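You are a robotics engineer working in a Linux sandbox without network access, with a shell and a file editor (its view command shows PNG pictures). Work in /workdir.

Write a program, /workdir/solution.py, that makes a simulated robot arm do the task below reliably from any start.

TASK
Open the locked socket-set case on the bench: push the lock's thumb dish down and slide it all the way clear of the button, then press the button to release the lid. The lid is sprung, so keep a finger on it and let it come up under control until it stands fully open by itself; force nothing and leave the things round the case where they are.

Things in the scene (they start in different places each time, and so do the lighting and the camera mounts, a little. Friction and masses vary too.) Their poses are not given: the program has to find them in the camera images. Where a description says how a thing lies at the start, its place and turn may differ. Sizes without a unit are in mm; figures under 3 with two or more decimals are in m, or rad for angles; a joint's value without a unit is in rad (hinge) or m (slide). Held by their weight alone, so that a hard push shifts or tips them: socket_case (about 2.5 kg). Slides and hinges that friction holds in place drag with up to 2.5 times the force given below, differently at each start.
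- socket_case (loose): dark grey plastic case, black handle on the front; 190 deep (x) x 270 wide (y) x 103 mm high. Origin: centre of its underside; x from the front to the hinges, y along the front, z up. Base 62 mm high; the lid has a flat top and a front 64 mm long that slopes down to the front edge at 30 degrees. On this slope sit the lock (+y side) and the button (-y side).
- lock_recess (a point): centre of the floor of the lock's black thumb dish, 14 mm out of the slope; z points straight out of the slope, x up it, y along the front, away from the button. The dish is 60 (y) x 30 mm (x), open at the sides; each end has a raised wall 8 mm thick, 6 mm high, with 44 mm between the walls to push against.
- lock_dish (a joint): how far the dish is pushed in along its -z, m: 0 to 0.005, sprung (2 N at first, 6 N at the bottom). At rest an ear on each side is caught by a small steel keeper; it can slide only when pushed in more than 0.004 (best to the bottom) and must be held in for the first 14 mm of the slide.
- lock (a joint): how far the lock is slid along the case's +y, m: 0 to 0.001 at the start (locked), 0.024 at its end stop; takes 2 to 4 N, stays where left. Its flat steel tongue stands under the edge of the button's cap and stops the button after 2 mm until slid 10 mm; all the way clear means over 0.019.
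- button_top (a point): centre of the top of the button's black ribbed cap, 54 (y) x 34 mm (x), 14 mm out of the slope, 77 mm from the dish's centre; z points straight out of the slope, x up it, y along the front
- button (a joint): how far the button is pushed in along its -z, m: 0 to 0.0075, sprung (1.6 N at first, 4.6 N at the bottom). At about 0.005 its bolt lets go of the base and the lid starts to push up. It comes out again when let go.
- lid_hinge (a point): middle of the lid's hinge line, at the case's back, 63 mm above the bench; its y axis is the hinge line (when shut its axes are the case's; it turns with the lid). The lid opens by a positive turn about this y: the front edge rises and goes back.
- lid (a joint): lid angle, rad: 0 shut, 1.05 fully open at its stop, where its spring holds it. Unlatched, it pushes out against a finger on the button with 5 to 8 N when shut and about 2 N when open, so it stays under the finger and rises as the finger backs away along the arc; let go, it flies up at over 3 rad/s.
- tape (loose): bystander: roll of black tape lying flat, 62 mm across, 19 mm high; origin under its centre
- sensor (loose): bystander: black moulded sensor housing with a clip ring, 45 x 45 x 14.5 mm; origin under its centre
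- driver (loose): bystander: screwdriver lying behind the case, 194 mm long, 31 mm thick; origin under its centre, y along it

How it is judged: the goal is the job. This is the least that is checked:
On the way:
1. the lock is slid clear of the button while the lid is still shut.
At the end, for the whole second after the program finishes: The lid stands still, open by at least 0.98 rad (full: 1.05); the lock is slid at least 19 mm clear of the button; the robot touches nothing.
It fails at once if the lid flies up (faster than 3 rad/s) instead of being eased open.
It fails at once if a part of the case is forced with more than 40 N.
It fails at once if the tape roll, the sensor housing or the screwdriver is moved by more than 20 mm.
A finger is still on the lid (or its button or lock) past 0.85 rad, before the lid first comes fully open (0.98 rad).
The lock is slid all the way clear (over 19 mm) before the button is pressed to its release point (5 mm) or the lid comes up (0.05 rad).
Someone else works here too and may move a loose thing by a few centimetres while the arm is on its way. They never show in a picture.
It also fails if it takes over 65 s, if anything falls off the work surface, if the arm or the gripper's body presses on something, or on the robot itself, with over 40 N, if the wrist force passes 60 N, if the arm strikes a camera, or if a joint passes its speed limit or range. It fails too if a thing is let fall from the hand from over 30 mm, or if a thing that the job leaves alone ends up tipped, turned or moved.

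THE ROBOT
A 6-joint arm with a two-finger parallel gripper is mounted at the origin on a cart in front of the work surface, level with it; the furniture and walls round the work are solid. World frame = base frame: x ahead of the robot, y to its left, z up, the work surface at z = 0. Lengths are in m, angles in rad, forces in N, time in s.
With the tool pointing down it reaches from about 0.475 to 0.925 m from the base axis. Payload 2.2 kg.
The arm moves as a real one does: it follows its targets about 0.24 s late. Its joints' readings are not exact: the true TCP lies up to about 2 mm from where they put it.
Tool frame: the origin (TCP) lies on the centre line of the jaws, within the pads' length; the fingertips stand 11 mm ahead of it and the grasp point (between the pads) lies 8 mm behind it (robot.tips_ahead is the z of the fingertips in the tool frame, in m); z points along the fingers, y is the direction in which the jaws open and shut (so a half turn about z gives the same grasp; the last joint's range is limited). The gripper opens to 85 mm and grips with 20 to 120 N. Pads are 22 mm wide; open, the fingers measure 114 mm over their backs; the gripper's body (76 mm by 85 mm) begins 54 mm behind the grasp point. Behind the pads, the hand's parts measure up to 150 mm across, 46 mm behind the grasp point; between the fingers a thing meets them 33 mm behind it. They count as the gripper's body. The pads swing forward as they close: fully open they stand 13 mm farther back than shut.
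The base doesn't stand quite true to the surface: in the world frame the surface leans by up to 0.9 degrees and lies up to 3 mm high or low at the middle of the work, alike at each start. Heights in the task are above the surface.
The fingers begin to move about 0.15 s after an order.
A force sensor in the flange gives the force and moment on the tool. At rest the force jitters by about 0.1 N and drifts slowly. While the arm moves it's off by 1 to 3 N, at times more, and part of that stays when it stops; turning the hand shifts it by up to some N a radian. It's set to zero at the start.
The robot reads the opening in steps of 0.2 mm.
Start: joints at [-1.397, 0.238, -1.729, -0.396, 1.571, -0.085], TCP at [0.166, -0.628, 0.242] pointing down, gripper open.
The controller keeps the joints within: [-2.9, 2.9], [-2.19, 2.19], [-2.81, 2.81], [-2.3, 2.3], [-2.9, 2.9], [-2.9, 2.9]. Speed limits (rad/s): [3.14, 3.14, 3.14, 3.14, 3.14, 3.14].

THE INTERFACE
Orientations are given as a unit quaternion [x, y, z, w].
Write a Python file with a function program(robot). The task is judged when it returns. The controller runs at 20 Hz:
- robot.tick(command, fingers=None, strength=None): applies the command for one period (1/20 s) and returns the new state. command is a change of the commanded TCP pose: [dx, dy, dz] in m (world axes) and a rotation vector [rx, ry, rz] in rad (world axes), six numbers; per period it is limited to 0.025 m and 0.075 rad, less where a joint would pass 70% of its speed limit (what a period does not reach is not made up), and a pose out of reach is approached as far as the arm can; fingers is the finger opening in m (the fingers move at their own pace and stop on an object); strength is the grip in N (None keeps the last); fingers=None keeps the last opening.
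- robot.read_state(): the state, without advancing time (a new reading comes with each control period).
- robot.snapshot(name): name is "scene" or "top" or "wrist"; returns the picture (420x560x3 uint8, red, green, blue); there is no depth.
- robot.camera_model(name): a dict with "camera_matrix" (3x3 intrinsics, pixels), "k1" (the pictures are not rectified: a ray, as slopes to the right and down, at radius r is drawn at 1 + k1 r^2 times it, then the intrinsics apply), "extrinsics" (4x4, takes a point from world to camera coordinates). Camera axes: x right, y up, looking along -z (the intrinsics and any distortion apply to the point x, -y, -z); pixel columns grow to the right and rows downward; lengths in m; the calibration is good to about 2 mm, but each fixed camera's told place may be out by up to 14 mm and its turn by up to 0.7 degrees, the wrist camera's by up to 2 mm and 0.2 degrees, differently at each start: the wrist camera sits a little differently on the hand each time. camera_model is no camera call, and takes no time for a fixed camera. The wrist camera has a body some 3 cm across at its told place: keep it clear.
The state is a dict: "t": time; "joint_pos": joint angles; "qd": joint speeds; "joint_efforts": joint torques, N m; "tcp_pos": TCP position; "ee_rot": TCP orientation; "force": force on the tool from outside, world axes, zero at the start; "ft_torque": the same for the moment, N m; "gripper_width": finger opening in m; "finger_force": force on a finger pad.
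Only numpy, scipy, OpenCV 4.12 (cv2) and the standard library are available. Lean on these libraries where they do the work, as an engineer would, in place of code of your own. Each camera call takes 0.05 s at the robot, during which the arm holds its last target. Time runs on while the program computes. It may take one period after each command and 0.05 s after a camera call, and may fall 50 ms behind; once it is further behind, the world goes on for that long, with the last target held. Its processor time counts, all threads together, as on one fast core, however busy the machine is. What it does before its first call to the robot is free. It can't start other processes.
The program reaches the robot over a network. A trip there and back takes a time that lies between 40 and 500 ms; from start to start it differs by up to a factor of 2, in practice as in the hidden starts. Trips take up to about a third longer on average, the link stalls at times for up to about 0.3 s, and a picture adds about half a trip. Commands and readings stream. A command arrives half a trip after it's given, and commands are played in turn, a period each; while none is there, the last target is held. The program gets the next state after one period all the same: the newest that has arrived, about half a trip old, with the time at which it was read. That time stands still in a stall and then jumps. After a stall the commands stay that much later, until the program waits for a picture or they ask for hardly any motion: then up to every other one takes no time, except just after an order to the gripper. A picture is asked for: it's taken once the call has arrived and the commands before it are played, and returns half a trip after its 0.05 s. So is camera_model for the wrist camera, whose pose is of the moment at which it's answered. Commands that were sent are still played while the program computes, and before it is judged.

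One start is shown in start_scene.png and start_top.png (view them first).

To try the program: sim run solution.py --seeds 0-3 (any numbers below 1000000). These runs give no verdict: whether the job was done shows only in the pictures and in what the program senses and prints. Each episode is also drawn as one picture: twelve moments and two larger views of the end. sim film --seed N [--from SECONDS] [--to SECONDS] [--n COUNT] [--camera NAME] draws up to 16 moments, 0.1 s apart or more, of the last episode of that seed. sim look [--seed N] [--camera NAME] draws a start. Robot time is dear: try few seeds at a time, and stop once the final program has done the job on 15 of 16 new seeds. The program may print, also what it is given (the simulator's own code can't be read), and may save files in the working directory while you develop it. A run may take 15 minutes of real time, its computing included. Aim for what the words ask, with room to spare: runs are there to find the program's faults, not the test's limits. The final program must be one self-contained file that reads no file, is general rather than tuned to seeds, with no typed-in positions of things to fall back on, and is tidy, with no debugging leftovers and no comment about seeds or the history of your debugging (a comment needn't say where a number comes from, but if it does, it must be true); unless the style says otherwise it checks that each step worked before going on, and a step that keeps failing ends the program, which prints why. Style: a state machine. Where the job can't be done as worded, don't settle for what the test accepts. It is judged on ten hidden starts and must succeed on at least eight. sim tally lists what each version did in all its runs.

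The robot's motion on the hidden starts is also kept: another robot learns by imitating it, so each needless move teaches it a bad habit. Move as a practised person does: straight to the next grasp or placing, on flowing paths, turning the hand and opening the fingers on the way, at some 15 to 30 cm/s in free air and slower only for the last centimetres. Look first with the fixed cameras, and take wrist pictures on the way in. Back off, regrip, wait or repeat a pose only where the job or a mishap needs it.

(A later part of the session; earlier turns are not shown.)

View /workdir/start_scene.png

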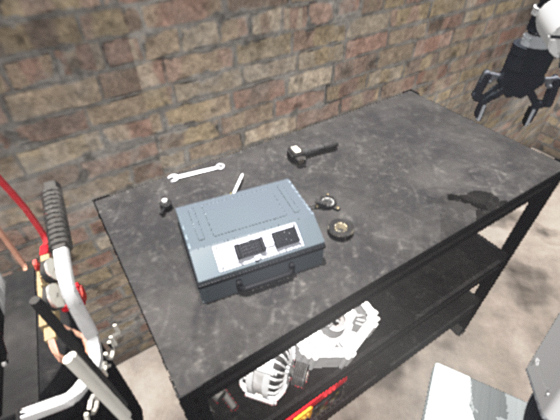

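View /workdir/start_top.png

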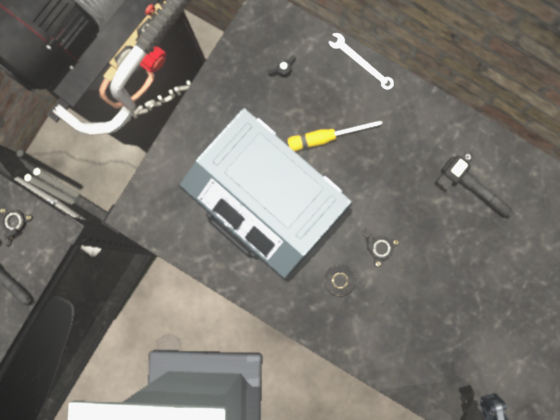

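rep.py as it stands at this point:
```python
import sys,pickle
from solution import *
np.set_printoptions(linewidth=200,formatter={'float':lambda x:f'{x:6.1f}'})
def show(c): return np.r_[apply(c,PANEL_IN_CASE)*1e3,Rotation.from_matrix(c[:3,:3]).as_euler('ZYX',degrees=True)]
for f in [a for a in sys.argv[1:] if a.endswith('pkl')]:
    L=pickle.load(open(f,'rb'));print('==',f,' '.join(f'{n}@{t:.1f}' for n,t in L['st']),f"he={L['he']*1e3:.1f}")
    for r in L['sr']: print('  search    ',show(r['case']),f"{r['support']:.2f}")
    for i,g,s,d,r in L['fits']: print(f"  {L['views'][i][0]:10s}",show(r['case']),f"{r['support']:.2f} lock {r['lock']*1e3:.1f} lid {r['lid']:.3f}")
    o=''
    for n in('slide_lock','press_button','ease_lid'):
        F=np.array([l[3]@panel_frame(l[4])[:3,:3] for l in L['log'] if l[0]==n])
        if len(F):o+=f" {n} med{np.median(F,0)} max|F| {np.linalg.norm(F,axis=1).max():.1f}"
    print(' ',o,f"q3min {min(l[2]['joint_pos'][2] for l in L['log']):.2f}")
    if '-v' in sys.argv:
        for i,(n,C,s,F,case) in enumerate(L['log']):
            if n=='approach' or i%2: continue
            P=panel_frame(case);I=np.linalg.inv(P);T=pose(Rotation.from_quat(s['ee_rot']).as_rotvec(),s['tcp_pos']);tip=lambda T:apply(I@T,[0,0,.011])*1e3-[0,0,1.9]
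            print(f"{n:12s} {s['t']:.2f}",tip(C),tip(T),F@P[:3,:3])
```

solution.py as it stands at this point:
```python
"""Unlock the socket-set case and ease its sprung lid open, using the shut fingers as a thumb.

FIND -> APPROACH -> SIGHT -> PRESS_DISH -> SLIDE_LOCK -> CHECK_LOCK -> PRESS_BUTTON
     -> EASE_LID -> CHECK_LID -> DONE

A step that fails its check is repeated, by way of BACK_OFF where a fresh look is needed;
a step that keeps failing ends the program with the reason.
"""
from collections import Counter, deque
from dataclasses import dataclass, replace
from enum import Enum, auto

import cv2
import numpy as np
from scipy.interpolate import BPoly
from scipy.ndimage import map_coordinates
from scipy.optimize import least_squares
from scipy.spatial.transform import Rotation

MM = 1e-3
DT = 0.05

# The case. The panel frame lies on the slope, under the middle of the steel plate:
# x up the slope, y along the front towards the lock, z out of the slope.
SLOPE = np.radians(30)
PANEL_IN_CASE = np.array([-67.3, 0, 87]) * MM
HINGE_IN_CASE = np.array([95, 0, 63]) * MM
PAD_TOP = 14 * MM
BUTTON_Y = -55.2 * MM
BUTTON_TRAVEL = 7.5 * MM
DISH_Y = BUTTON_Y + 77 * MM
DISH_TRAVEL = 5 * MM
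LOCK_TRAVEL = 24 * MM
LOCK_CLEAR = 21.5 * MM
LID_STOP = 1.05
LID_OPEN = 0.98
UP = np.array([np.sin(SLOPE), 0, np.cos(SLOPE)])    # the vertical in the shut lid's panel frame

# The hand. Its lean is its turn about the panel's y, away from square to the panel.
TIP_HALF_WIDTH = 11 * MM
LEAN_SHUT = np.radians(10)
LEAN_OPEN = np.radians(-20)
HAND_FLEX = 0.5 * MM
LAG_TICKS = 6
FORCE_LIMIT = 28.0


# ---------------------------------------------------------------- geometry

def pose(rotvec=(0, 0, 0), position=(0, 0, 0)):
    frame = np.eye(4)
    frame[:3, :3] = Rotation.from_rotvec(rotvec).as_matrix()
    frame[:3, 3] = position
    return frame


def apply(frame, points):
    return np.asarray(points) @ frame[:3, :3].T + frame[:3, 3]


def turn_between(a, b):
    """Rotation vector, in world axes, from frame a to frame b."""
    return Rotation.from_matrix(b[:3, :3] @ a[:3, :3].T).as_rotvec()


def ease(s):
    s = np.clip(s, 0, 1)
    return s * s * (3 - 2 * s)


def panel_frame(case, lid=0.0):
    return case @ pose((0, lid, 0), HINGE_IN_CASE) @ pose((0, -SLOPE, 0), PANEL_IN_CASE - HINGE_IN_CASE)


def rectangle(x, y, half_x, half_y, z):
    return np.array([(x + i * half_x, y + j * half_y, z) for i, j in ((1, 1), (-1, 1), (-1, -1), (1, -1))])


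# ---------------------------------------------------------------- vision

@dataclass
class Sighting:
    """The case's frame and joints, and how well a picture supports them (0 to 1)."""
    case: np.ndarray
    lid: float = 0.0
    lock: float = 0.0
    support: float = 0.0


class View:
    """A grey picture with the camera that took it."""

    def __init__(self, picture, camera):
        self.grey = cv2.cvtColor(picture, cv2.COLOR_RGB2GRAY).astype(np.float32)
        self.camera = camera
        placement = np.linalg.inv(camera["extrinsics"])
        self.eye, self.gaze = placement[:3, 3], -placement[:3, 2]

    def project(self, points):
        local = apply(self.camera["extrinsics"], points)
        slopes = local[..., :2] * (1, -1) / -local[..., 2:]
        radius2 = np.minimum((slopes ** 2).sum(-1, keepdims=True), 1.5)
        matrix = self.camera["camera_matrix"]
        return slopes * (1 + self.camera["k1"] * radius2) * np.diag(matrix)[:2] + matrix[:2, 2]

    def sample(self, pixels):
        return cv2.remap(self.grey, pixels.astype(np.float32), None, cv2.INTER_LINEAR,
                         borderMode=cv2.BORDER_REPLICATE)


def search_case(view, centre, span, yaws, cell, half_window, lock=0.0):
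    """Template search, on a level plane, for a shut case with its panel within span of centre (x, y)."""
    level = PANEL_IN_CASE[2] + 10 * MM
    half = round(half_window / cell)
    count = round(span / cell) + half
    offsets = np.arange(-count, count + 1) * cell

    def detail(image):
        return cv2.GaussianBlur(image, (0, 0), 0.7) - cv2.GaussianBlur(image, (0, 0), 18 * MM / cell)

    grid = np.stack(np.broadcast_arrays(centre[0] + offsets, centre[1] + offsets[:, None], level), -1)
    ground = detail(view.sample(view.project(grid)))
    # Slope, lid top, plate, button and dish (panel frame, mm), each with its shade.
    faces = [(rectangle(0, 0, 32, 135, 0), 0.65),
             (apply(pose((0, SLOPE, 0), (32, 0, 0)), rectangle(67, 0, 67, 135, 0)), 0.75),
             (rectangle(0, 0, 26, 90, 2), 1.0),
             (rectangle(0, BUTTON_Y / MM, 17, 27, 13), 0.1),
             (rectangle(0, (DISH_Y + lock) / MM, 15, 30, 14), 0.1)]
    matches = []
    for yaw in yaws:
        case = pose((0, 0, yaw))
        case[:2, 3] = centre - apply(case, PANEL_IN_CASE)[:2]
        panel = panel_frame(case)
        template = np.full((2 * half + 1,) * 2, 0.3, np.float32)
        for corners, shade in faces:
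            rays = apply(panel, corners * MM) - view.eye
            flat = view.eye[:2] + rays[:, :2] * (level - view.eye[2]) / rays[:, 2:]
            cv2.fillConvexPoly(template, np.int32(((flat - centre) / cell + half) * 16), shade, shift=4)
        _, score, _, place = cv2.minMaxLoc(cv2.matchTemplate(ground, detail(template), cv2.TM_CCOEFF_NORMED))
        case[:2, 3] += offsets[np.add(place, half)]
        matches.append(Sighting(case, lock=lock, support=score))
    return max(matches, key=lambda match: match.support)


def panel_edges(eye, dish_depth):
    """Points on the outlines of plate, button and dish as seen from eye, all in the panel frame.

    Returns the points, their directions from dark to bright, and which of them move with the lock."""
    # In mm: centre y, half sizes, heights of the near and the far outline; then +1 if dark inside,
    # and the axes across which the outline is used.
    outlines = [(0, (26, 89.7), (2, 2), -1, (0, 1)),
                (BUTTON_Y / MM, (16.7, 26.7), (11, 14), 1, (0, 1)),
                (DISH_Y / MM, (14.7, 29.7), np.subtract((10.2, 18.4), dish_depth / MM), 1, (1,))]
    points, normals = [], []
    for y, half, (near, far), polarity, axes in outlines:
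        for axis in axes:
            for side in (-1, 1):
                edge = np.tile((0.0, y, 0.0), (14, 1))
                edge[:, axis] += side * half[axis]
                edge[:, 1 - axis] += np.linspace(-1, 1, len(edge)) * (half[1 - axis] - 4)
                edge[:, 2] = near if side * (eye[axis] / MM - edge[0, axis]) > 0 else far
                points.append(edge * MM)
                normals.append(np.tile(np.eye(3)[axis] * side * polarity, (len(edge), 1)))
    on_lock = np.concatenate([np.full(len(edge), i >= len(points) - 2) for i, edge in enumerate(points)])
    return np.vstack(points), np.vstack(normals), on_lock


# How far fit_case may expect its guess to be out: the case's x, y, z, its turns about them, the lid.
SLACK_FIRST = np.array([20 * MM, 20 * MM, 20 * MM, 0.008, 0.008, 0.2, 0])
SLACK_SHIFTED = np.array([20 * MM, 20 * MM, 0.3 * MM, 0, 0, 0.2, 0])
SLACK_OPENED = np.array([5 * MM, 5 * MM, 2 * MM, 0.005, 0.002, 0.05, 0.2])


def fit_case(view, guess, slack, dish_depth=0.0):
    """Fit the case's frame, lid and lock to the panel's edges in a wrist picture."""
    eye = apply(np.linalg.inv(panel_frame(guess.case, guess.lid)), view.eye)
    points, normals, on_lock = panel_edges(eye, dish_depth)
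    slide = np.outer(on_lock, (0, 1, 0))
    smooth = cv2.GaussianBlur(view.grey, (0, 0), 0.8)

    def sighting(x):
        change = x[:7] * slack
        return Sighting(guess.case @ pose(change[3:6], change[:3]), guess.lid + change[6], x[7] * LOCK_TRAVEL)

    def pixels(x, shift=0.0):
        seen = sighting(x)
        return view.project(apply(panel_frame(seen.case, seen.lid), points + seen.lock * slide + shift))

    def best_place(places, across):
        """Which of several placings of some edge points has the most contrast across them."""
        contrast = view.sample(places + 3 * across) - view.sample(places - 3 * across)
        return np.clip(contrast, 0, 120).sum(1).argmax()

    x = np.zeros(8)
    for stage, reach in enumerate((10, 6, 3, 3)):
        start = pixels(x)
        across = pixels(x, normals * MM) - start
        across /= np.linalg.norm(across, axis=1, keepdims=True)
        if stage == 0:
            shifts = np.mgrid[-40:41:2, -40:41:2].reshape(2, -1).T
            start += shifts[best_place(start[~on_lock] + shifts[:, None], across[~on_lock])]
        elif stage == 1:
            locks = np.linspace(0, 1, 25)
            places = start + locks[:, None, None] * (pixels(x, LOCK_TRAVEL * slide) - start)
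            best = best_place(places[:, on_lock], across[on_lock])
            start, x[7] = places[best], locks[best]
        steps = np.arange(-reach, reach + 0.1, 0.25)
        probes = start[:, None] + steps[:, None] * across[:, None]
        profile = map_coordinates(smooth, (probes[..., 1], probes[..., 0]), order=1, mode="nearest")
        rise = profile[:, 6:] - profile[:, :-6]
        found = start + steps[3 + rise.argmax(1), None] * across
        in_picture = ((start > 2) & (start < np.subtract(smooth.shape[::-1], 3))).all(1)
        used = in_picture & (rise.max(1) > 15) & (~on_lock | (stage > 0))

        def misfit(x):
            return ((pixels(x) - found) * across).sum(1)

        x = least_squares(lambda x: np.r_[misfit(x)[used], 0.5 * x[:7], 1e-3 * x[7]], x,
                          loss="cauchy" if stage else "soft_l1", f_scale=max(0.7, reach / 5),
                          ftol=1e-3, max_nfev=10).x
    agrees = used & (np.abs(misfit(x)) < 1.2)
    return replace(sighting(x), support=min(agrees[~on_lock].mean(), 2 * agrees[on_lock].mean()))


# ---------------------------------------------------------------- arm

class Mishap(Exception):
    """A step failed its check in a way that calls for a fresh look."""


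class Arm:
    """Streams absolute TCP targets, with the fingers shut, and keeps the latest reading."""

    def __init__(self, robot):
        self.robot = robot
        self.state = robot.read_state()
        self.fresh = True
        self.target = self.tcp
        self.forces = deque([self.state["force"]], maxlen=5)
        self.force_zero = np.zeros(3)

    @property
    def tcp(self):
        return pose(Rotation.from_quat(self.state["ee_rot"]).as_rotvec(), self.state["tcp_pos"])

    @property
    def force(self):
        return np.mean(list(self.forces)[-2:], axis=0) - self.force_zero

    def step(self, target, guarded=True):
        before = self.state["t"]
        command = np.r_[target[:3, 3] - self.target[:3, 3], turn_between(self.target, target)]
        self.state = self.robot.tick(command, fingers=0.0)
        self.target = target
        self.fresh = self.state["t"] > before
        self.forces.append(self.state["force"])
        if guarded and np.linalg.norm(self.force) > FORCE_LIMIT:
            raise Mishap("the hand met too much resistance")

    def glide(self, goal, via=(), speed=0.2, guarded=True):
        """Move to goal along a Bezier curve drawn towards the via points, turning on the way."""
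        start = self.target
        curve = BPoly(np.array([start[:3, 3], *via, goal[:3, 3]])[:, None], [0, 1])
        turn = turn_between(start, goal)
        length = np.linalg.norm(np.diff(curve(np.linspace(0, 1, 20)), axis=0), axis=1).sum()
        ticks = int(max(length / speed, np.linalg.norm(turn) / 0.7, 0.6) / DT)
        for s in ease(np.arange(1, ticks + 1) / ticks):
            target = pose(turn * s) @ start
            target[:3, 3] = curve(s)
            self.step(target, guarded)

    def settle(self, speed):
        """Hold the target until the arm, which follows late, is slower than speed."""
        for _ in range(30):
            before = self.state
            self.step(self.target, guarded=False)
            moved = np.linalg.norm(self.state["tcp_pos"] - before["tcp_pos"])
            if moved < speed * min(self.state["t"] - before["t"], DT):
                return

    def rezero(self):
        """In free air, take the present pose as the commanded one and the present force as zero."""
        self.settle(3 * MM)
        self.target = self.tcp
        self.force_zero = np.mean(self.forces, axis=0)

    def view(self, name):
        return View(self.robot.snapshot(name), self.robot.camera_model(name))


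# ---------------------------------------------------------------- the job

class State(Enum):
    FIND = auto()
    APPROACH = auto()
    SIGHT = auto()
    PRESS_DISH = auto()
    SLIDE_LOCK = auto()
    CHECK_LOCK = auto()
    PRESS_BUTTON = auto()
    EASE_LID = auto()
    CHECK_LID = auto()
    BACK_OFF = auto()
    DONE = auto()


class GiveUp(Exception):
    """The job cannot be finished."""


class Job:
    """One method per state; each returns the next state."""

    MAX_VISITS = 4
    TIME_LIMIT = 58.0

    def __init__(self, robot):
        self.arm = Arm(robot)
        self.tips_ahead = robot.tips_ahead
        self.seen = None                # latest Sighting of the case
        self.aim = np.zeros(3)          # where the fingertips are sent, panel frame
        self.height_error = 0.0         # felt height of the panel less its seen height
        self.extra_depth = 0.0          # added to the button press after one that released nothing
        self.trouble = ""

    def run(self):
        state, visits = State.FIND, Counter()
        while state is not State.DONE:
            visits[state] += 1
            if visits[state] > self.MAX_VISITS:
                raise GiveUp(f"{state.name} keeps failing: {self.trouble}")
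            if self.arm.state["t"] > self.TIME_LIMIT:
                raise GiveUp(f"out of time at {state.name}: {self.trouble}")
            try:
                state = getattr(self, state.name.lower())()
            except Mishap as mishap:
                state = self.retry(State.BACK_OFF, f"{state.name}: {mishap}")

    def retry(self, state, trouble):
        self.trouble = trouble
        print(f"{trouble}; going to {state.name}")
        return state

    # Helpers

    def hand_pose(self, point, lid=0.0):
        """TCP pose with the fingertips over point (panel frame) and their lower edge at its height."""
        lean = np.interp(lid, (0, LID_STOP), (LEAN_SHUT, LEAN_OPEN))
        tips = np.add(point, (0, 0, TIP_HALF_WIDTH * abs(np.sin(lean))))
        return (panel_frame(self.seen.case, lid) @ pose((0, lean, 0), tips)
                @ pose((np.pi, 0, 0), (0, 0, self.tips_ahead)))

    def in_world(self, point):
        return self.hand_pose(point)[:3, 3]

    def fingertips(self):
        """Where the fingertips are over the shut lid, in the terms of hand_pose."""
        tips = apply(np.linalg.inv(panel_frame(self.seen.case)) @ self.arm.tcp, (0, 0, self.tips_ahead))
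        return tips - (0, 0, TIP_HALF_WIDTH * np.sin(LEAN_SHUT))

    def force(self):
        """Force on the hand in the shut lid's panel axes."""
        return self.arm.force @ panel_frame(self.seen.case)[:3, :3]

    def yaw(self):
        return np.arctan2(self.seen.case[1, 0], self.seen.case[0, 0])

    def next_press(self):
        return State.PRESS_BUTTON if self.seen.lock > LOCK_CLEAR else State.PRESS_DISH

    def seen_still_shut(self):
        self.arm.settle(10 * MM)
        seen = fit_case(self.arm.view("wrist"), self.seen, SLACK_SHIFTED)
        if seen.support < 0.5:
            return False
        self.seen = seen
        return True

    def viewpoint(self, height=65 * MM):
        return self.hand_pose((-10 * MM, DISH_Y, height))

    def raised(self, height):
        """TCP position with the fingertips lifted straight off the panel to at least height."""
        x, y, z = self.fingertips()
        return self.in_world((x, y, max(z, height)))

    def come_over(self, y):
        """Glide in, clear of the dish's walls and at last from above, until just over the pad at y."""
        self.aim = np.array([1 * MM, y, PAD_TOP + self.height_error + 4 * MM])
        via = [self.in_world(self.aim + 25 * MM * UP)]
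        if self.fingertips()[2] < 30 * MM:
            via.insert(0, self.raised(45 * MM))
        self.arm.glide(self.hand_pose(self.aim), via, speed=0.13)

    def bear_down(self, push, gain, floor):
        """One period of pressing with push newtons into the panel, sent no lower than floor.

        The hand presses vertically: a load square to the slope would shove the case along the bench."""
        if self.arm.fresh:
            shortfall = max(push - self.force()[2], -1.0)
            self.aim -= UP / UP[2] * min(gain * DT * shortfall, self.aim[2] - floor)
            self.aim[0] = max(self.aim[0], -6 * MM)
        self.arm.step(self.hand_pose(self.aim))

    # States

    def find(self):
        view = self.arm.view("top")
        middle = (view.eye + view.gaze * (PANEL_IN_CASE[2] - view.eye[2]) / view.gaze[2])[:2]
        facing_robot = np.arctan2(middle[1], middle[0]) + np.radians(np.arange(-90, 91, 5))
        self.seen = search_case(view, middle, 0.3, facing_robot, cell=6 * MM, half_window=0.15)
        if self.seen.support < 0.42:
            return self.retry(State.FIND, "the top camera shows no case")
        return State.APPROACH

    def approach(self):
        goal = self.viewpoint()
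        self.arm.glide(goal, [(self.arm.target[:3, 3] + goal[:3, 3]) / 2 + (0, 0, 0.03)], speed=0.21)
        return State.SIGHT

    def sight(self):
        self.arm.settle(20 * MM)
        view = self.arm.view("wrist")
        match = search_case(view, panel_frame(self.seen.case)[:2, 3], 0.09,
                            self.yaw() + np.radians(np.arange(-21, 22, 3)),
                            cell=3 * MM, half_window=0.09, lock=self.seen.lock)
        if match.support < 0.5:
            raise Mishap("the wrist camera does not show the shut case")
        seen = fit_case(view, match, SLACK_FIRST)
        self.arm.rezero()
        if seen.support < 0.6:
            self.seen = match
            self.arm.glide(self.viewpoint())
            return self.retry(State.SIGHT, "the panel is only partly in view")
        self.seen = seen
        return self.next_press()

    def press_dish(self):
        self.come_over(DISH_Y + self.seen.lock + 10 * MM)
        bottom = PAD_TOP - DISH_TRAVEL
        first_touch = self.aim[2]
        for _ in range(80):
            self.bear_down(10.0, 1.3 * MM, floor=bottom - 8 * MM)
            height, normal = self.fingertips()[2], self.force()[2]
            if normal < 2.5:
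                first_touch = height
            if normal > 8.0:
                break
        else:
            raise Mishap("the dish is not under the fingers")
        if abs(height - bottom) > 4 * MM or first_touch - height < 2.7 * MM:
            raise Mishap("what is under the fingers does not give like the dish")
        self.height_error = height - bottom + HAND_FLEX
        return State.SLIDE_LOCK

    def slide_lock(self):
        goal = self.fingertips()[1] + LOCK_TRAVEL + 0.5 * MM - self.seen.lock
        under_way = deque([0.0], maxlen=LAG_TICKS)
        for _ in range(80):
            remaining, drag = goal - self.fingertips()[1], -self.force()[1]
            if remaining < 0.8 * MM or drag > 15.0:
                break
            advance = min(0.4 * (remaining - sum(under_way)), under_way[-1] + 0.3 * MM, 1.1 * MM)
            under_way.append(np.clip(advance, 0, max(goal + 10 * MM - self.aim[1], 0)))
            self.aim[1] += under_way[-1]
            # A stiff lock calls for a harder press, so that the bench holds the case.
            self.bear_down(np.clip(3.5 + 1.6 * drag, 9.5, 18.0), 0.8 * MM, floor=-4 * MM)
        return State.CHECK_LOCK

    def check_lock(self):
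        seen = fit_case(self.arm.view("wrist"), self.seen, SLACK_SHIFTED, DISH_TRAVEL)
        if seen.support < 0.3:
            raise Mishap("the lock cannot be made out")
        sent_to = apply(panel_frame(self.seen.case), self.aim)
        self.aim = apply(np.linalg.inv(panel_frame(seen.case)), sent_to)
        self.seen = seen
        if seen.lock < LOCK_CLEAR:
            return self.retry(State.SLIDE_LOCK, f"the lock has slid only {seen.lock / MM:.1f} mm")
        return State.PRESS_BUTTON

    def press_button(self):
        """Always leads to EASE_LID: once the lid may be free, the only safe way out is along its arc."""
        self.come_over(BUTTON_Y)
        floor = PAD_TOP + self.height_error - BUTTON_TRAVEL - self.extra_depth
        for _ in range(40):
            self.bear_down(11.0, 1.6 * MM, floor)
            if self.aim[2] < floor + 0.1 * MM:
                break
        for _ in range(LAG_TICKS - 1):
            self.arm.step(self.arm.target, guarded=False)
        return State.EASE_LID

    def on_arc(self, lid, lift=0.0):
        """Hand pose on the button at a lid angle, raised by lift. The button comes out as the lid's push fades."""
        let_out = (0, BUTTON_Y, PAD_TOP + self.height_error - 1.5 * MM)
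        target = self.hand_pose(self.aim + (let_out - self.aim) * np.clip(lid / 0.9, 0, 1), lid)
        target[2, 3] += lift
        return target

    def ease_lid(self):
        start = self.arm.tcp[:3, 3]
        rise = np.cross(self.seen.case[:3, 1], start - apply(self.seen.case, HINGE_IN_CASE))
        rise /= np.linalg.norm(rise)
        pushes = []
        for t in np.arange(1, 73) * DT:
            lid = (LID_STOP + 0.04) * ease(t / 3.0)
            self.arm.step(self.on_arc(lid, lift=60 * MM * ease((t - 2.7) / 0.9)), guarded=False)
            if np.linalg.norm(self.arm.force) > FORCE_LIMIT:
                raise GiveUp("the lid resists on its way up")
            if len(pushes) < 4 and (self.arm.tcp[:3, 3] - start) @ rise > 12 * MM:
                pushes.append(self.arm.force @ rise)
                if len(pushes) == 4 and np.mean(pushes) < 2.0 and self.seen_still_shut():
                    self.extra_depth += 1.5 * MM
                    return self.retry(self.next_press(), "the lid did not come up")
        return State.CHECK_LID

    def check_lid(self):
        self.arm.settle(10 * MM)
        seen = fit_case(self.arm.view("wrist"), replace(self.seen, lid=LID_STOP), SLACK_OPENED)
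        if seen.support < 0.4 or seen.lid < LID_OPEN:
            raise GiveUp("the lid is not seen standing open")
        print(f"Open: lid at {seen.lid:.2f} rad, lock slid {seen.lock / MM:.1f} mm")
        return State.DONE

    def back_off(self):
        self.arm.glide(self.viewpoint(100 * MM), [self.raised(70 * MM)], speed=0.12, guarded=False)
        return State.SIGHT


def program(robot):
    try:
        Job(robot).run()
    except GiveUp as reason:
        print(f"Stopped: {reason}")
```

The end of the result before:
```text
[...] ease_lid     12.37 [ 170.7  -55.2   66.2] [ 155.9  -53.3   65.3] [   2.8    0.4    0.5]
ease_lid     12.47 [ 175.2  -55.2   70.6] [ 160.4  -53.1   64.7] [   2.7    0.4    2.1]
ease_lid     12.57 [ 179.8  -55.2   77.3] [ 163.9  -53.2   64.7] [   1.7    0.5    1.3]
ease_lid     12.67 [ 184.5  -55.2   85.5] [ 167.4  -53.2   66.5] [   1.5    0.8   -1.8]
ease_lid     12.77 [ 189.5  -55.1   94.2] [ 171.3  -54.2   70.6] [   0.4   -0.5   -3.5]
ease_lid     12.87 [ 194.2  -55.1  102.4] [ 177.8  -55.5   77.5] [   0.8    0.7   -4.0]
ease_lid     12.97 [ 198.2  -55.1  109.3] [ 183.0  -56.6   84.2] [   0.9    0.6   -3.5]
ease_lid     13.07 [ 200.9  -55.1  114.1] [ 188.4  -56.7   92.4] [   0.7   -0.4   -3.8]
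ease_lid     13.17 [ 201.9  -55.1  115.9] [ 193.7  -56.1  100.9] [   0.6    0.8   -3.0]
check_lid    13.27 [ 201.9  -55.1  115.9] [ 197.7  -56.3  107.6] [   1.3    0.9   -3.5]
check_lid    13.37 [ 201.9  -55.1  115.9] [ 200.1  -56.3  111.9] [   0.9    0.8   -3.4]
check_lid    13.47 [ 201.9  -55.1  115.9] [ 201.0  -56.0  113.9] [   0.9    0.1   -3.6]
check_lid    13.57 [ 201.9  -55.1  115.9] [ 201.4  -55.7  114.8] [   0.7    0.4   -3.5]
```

```bash
cd /workdir; python3 - <<'E'
s=open('solution.py').read()
def r(a,b):
    global s
    assert a in s,a
    s=s.replace(a,b)
r("self.bear_down(10.0, 1.3 * MM,","self.bear_down(8.8, 1.4 * MM,")
r("if normal > 8.0:","if normal > 7.5:")
r("self.force()[2], -1.0)","self.force()[2], -2.0)")
r("[1 * MM, y, PAD_TOP","[3 * MM, y, PAD_TOP")
r("max(self.aim[0], -6 * MM)","max(self.aim[0], -4 * MM)")
r('''        let_out = (0, BUTTON_Y, PAD_TOP + self.height_error - 1.5 * MM)
        target = self.hand_pose(self.aim + (let_out - self.aim) * np.clip(lid / 0.9, 0, 1), lid)
''','''        height = np.interp(lid, (0, 0.85), (self.aim[2], PAD_TOP + self.height_error - 1 * MM))
        target = self.hand_pose((*self.aim[:2], height), lid)
''')
open('solution.py','w').write(s)
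E
rm logs/*; cat solution.py wrap.py > dev.py; sim run dev.py --seeds 2-5; python3 rep.py logs/*.pkl
```

```text
seed 2: ran (14.97 s)
  peaks (forces smoothed over 0.04 s; joint_speed as a share of its limit): {'wrist_N': 15.34, 'joint_speed': 0.23}
  printed:
    Open: lid at 1.05 rad, lock slid 23.4 mm
    logs/001_2024_931.pkl
seed 3: ran (15.22 s, 0.05 s of it while the program computed)
  peaks (forces smoothed over 0.04 s; joint_speed as a share of its limit): {'wrist_N': 15.77, 'joint_speed': 0.23}
  printed:
    Open: lid at 1.05 rad, lock slid 23.7 mm
    logs/000_2025_971.pkl
seed 4: ran (15.13 s)
  peaks (forces smoothed over 0.04 s; joint_speed as a share of its limit): {'wrist_N': 16.89, 'joint_speed': 0.23}
  printed:
    Open: lid at 1.05 rad, lock slid 23.2 mm
    logs/002_2029_907.pkl
seed 5: ran (15.47 s, 0.05 s of it while the program computed)
  peaks (forces smoothed over 0.04 s; joint_speed as a share of its limit): {'wrist_N': 14.99, 'joint_speed': 0.23}
  printed:
    Open: lid at 1.06 rad, lock slid 23.8 mm
    logs/003_2028_4971.pkl
seed 2 drawn, picture: /workdir/pics/film_9_2.png
seed 3 drawn, picture: /workdir/pics/film_9_3.png
seed 4 drawn, picture: /workdir/pics/film_9_4.png
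seed 5 drawn, picture: /workdir/pics/film_9_5.png
4 run
== logs/000_2025_971.pkl find@0.0 approach@0.1 sight@2.7 press_dish@3.4 slide_lock@5.6 check_lock@7.4 press_button@7.7 ease_lid@9.7 check_lid@13.3 he=-2.2
  search     [ 502.1 -247.3   87.0  -39.0    0.0    0.0] 0.67
  search     [ 502.1 -238.3   87.0  -39.0    0.0    0.0] 0.85
  sight      [ 502.4 -238.0   89.7  -38.0    0.1    0.2] 0.96 lock 0.1 lid 0.000
  check_lock [ 502.4 -238.3   89.6  -38.0    0.1    0.2] 0.56 lock 23.5 lid 0.000
  check_lid  [ 504.6 -236.6   89.2  -38.5    0.2    0.6] 0.86 lock 23.7 lid 1.050
   slide_lock med[   2.7   -2.4   10.9] max|F| 16.1 press_button med[   0.6    0.5    1.4] max|F| 15.4 ease_lid med[   1.6    0.6    2.5] max|F| 9.8 q3min -2.43
== logs/001_2024_931.pkl find@0.0 approach@0.1 sight@2.9 press_dish@3.5 slide_lock@5.6 check_lock@7.2 press_button@7.5 ease_lid@9.4 check_lid@13.0 he=-1.5
  search     [ 523.7 -184.4   87.0  -32.8    0.0    0.0] 0.73
  search     [ 508.7 -190.4   87.0  -32.8    0.0    0.0] 0.78
  sight      [ 507.8 -190.9   88.6  -30.8    0.3    0.0] 0.96 lock -0.0 lid 0.000
  check_lock [ 507.2 -190.9   88.0  -30.9    0.3    0.0] 0.59 lock 23.4 lid 0.000
  check_lid  [ 510.2 -186.6   88.6  -31.8    0.3    1.3] 0.86 lock 23.4 lid 1.052
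   slide_lock med[   3.8   -3.0   10.7] max|F| 16.0 press_button med[   0.7    0.3    1.2] max|F| 13.0 ease_lid med[   1.4    0.4    2.8] max|F| 9.7 q3min -2.45
== logs/002_2029_907.pkl find@0.0 approach@0.1 sight@2.9 press_dish@3.5 slide_lock@5.4 check_lock@7.4 press_button@7.6 ease_lid@9.6 check_lid@13.2 he=0.2
  search     [ 513.5 -210.9   87.0  -48.2    0.0    0.0] 0.69
  search     [ 522.5 -213.9   87.0  -48.2    0.0    0.0] 0.86
  sight      [ 523.6 -213.9   87.6  -46.7   -0.0    0.1] 0.99 lock 0.2 lid 0.000
  check_lock [ 524.5 -213.6   87.1  -47.1    0.0    0.1] 0.58 lock 23.5 lid 0.000
  check_lid  [ 528.6 -209.0   87.1  -48.3    0.0    1.4] 0.81 lock 23.2 lid 1.053
   slide_lock med[   4.4   -2.0   10.3] max|F| 16.6 press_button med[   1.0    0.4    1.0] max|F| 16.8 ease_lid med[   1.8    0.5    2.1] max|F| 10.1 q3min -2.41
== logs/003_2028_4971.pkl find@0.0 approach@0.2 sight@2.9 press_dish@3.7 slide_lock@5.7 check_lock@7.4 press_button@7.8 ease_lid@9.8 check_lid@13.3 he=-0.4
  search     [ 497.9 -195.8   87.0  -53.3    0.0    0.0] 0.68
  search     [ 497.9 -195.8   87.0  -53.3    0.0    0.0] 0.87
  sight      [ 496.9 -196.8   88.9  -53.6   -0.1    0.0] 1.00 lock -0.3 lid 0.000
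  check_lock [ 497.7 -196.3   88.4  -53.8   -0.1    0.0] 0.57 lock 23.5 lid 0.000
  check_lid  [ 499.2 -193.6   86.0  -54.4   -0.1    0.3] 0.85 lock 23.8 lid 1.058
   slide_lock med[   4.2   -2.6   10.4] max|F| 15.0 press_button med[   1.1    0.9    1.1] max|F| 13.8 ease_lid med[   3.1    1.2    2.9] max|F| 8.5 q3min -2.50
```

```bash
cd /workdir; python3 rep.py -v logs/002*.pkl | cut -c1-110
```

View /workdir/pics/film_9_4.png

```text
== logs/002_2029_907.pkl find@0.0 approach@0.1 sight@2.9 press_dish@3.5 slide_lock@5.4 check_lock@7.4 press_bu
  search     [ 513.5 -210.9   87.0  -48.2    0.0    0.0] 0.69
  search     [ 522.5 -213.9   87.0  -48.2    0.0    0.0] 0.86
  sight      [ 523.6 -213.9   87.6  -46.7   -0.0    0.1] 0.99 lock 0.2 lid 0.000
  check_lock [ 524.5 -213.6   87.1  -47.1    0.0    0.1] 0.58 lock 23.5 lid 0.000
  check_lid  [ 528.6 -209.0   87.1  -48.3    0.0    1.4] 0.81 lock 23.2 lid 1.053
   slide_lock med[   4.4   -2.0   10.3] max|F| 16.6 press_button med[   1.0    0.4    1.0] max|F| 16.8 ease_li
sight        2.96 [ -10.0   21.8   65.0] [  -3.8   14.2   69.1] [   0.7    1.0    0.3]
sight        3.06 [ -10.0   21.8   65.0] [  -4.7   18.9   68.0] [   0.9    0.4   -0.4]
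sight        3.16 [ -10.0   21.8   65.0] [  -4.8   20.9   67.3] [   1.2    0.2    0.1]
sight        3.46 [ -10.0   21.8   65.0] [  -4.7   22.0   66.6] [   1.4    0.7   -0.0]
press_dish   3.56 [  -7.8   20.2   65.0] [ -12.3   17.9   70.2] [   0.1    0.2    0.1]
press_dish   3.66 [   0.8   25.1   52.7] [ -12.0   18.2   69.8] [  -0.4    0.3    0.3]
press_dish   3.76 [   6.3   29.3   38.4] [  -9.5   20.0   66.9] [  -0.9    0.1    1.0]
press_dish   3.86 [   6.2   31.5   26.2] [  -4.1   23.5   59.6] [  -0.5   -0.5    0.5]
press_dish   3.96 [   3.6   32.0   19.0] [   1.2   27.2   48.9] [  -0.7   -0.5   -0.3]
press_dish   4.06 [   2.6   32.0   17.4] [   4.0   29.7   37.4] [  -0.4   -0.0   -0.4]
press_dish   4.16 [   1.9   32.0   16.1] [   4.5   29.9   27.6] [  -0.3   -0.3   -0.5]
press_dish   4.26 [   1.1   32.0   14.8] [   4.6   28.6   21.4] [   0.1   -0.2   -0.7]
press_dish   4.36 [   0.4   32.0   13.5] [   3.3   30.5   18.4] [  -0.1   -0.2   -0.1]
press_dish   4.46 [  -0.3   32.0   12.2] [   2.6   30.7   16.3] [  -0.1   -0.0    0.0]
press_dish   4.56 [  -1.1   32.0   11.0] [   2.2   30.7   14.7] [  -0.1    0.2    0.8]
press_dish   4.66 [  -1.6   32.0   10.0] [   2.0   30.8   13.6] [   0.9    0.0    2.4]
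press_dish   4.76 [  -2.2   32.0    9.1] [   1.9   30.8   12.6] [   2.1   -0.2    3.5]
press_dish   4.86 [  -2.6   32.0    8.4] [   1.4   31.1   11.6] [   3.6   -1.8    4.3]
press_dish   4.96 [  -2.9   32.0    7.8] [   1.3   31.2   10.7] [   4.3   -1.9    4.7]
press_dish   5.06 [  -3.2   32.0    7.2] [   1.1   31.5   10.1] [   4.3   -1.1    5.0]
press_dish   5.16 [  -3.5   32.0    6.7] [   1.0   31.6    9.5] [   4.6   -1.3    5.4]
press_dish   5.26 [  -3.8   32.0    6.2] [   1.0   31.7    9.0] [   5.4   -1.3    5.7]
press_dish   5.36 [  -4.0   32.0    5.8] [   1.0   31.9    8.7] [   5.2   -1.2    7.7]
slide_lock   5.46 [  -4.0   32.9    5.7] [   1.0   32.2    8.5] [   5.0   -1.2    9.6]
slide_lock   5.56 [  -4.0   34.9    5.8] [   1.0   32.5    8.3] [   4.7   -1.2   11.4]
slide_lock   5.66 [  -3.9   37.1    5.9] [   1.0   33.2    8.2] [   4.2   -1.2   12.2]
slide_lock   5.76 [  -3.8   39.3    6.1] [   1.0   34.7    8.3] [   4.4   -1.5   12.0]
slide_lock   5.86 [  -3.7   41.5    6.2] [   1.0   36.6    8.4] [   4.4   -1.7   10.5]
slide_lock   5.96 [  -3.7   43.7    6.3] [   1.1   38.5    8.4] [   4.2   -2.0   10.2]
slide_lock   6.06 [  -3.6   45.9    6.3] [   1.0   40.5    8.4] [   4.4   -1.7    8.9]
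slide_lock   6.16 [  -3.7   48.1    6.3] [   1.1   42.6    8.5] [   4.4   -1.9    8.4]
slide_lock   6.26 [  -3.7   50.3    6.2] [   1.1   44.7    8.5] [   4.7   -1.6    8.5]
slide_lock   6.36 [  -3.8   52.5    6.1] [   1.1   46.9    8.5] [   4.8   -2.5    8.4]
slide_lock   6.46 [  -3.8   54.2    6.0] [   1.1   49.1    8.4] [   4.8   -2.0    8.3]
slide_lock   6.56 [  -3.9   54.8    5.9] [   1.1   51.3    8.4] [   4.8   -1.7    8.6]
slide_lock   6.66 [  -3.9   55.1    5.9] [   1.1   53.2    8.4] [   4.9   -2.1    8.8]
slide_lock   6.76 [  -3.9   55.4    5.8] [   1.1   54.2    8.2] [   4.8   -2.5    9.0]
slide_lock   6.86 [  -4.0   56.0    5.8] [   1.1   54.4    8.0] [   4.4   -4.6   10.7]
slide_lock   6.96 [  -4.0   56.4    5.8] [   1.1   54.4    7.9] [   4.1   -5.8   12.0]
slide_lock   7.06 [  -4.0   56.7    5.7] [   1.1   54.5    7.8] [   4.0   -6.8   13.0]
slide_lock   7.16 [  -4.0   57.0    5.6] [   1.1   54.6    7.7] [   3.7   -8.2   14.0]
slide_lock   7.26 [  -4.0   57.4    5.4] [   1.3   55.1    7.7] [   4.4   -7.2   12.9]
slide_lock   7.36 [  -4.0   57.5    5.2] [   1.4   55.3    7.6] [   4.5   -7.3   13.0]
press_button 7.66 [  -4.2   56.6    6.8] [   1.3   55.1    8.1] [   4.4   -7.5   13.6]
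press_button 7.76 [  -3.3   55.1   12.6] [   1.4   55.2    8.0] [   4.4   -7.5   13.8]
press_button 7.86 [  -1.3   48.6   21.1] [   1.2   55.2    8.1] [   4.9   -7.1   13.3]
press_button 7.96 [   1.6   34.1   29.0] [   1.2   55.1   10.4] [   4.1   -3.2    5.6]
press_button 8.06 [   4.7   12.3   33.9] [  -0.9   54.9   15.9] [   1.8    1.3    0.9]
press_button 8.16 [   7.1  -12.4   34.8] [  -2.7   48.1   22.9] [  -0.3    0.9   -1.0]
press_button 8.26 [   8.0  -33.9   32.0] [   0.6   32.0   28.6] [   0.2    1.6   -0.2]
press_button 8.36 [   7.0  -48.0   27.1] [   2.9   11.6   31.2] [  -0.2    1.4    0.3]
press_button 8.46 [   5.0  -54.0   22.0] [   4.7   -9.4   31.0] [  -1.1   -0.4    0.6]
press_button 8.56 [   3.3  -55.2   18.7] [   6.1  -29.6   27.9] [  -1.4   -0.3   -0.3]
press_button 8.66 [   2.5  -55.2   17.3] [   6.4  -41.3   25.6] [   0.3    0.1   -0.0]
press_button 8.76 [   1.5  -55.2   15.6] [   5.0  -48.4   22.4] [  -0.3    0.2   -0.2]
press_button 8.86 [   0.4  -55.2   13.8] [   3.7  -51.7   19.8] [   0.1   -0.0   -0.1]
press_button 8.96 [  -0.6  -55.2   12.0] [   2.5  -53.3   17.5] [   0.2    0.7    0.3]
press_button 9.06 [  -1.6  -55.2   10.3] [   2.0  -53.7   15.9] [   0.4    0.2    1.2]
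press_button 9.16 [  -2.4  -55.2    8.8] [   1.7  -53.8   14.3] [   2.4    0.9    2.9]
press_button 9.26 [  -3.2  -55.2    7.6] [   0.7  -54.1   12.6] [   3.1    1.0    3.6]
press_button 9.36 [  -3.6  -55.2    6.7] [  -0.3  -54.3   10.8] [   3.8    0.9    3.7]
press_button 9.46 [  -3.6  -55.2    6.7] [  -1.3  -54.4    9.4] [   4.1    0.9    4.3]
press_button 9.56 [  -3.6  -55.2    6.7] [  -1.6  -54.5    8.4] [   4.9    0.8    4.7]
ease_lid     9.66 [  -3.5  -55.2    6.8] [  -1.5  -54.4    8.1] [   4.4    0.5    7.5]
ease_lid     9.76 [  -2.8  -55.2    7.8] [  -1.6  -54.5    8.2] [   4.4    0.3    7.8]
ease_lid     9.86 [  -1.2  -55.2    9.6] [  -1.6  -54.5    8.1] [   4.9    0.6    7.4]
ease_lid     9.96 [   1.0  -55.2   12.1] [  -1.8  -54.5    8.1] [   6.7    0.7    7.6]
ease_lid     10.06 [   4.0  -55.2   15.4] [  -2.7  -54.7    8.4] [   5.5    1.2    5.2]
ease_lid     10.16 [   7.6  -55.2   19.2] [  -3.0  -54.7    9.5] [   3.4    0.7    3.7]
ease_lid     10.26 [  12.0  -55.2   23.4] [  -1.6  -54.7   11.6] [   2.3    0.8    3.4]
ease_lid     10.36 [  17.1  -55.2   27.9] [   1.4  -54.6   14.6] [   2.1    0.5    2.6]
ease_lid     10.46 [  22.8  -55.2   32.6] [   5.1  -54.6   18.1] [   1.6    0.0    3.1]
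ease_lid     10.56 [  29.2  -55.2   37.4] [   9.4  -54.6   22.1] [   1.6    0.2    2.3]
ease_lid     10.66 [  36.2  -55.2   42.2] [  14.5  -54.5   26.3] [   1.6    0.2    3.2]
ease_lid     10.76 [  43.7  -55.2   46.8] [  20.2  -54.5   30.7] [   1.7    0.0    2.7]
ease_lid     10.86 [  52.0  -55.2   51.7] [  26.5  -54.5   35.1] [   1.6    0.2    2.8]
ease_lid     10.96 [  60.7  -55.2   56.2] [  33.5  -54.4   39.7] [   1.7    0.2    3.2]
ease_lid     11.06 [  69.9  -55.2   60.2] [  41.1  -54.4   44.2] [   1.0    0.4    3.7]
ease_lid     11.16 [  79.3  -55.2   63.8] [  49.3  -54.3   48.6] [   1.4   -0.1    3.2]
ease_lid     11.26 [  88.9  -55.2   66.8] [  57.7  -54.2   52.7] [   0.9   -0.1    3.4]
ease_lid     11.36 [  98.5  -55.2   69.2] [  67.0  -54.2   57.0] [   0.8   -0.3    2.5]
ease_lid     11.46 [ 108.0  -55.2   71.1] [  77.6  -54.1   61.6] [   1.5    0.5    2.0]
ease_lid     11.56 [ 117.4  -55.2   72.3] [  87.1  -54.1   64.7] [   1.5    0.6    1.3]
ease_lid     11.66 [ 126.4  -55.2   73.1] [  96.6  -54.1   67.0] [   1.6    0.9    1.3]
ease_lid     11.76 [ 134.8  -55.2   73.3] [ 106.0  -54.1   68.8] [   1.6    1.2    0.8]
ease_lid     11.86 [ 142.5  -55.2   73.0] [ 115.1  -54.1   70.0] [   2.5    0.4    0.9]
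ease_lid     11.96 [ 149.5  -55.2   72.4] [ 124.0  -54.2   70.7] [   2.4    0.3    1.1]
ease_lid     12.06 [ 155.8  -55.2   71.7] [ 132.2  -54.2   70.9] [   2.4    0.5    0.3]
ease_lid     12.16 [ 161.2  -55.2   70.8] [ 139.6  -54.2   70.6] [   2.2    0.8    0.3]
ease_lid     12.26 [ 165.7  -55.2   70.0] [ 146.5  -54.2   70.2] [   1.8    1.0    0.3]
ease_lid     12.36 [ 169.4  -55.2   69.7] [ 152.6  -54.3   69.5] [   2.5    0.7    0.1]
ease_lid     12.46 [ 173.7  -55.2   72.6] [ 157.7  -54.3   68.7] [   2.4    0.8   -0.4]
ease_lid     12.56 [ 178.3  -55.2   78.2] [ 162.1  -54.3   68.3] [   2.5    0.8   -0.9]
ease_lid     12.66 [ 182.9  -55.2   85.8] [ 165.8  -54.4   69.3] [   0.9    1.1   -0.9]
ease_lid     12.76 [ 187.8  -55.1   94.3] [ 169.7  -56.2   72.1] [  -0.1    0.5   -1.7]
ease_lid     12.86 [ 192.8  -55.1  102.9] [ 175.9  -57.1   78.3] [   0.2    0.1   -1.7]
ease_lid     12.96 [ 197.2  -55.1  110.5] [ 181.5  -56.1   85.3] [   0.5   -0.1   -1.4]
ease_lid     13.06 [ 200.6  -55.1  116.5] [ 186.5  -55.9   92.7] [   0.3    0.0   -1.5]
ease_lid     13.16 [ 202.6  -55.1  119.9] [ 192.1  -55.5  101.4] [   0.3    0.5   -2.3]
check_lid    13.26 [ 202.8  -55.1  120.3] [ 196.8  -55.3  109.2] [   0.1    0.9   -1.5]
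check_lid    13.36 [ 202.8  -55.1  120.3] [ 199.9  -55.2  114.6] [   0.0    0.1   -0.9]
check_lid    13.46 [ 202.8  -55.1  120.3] [ 201.5  -55.2  117.7] [   0.2    0.3   -1.5]
check_lid    13.56 [ 202.8  -55.1  120.3] [ 202.1  -55.2  119.0] [   0.4    0.2   -1.8]
```

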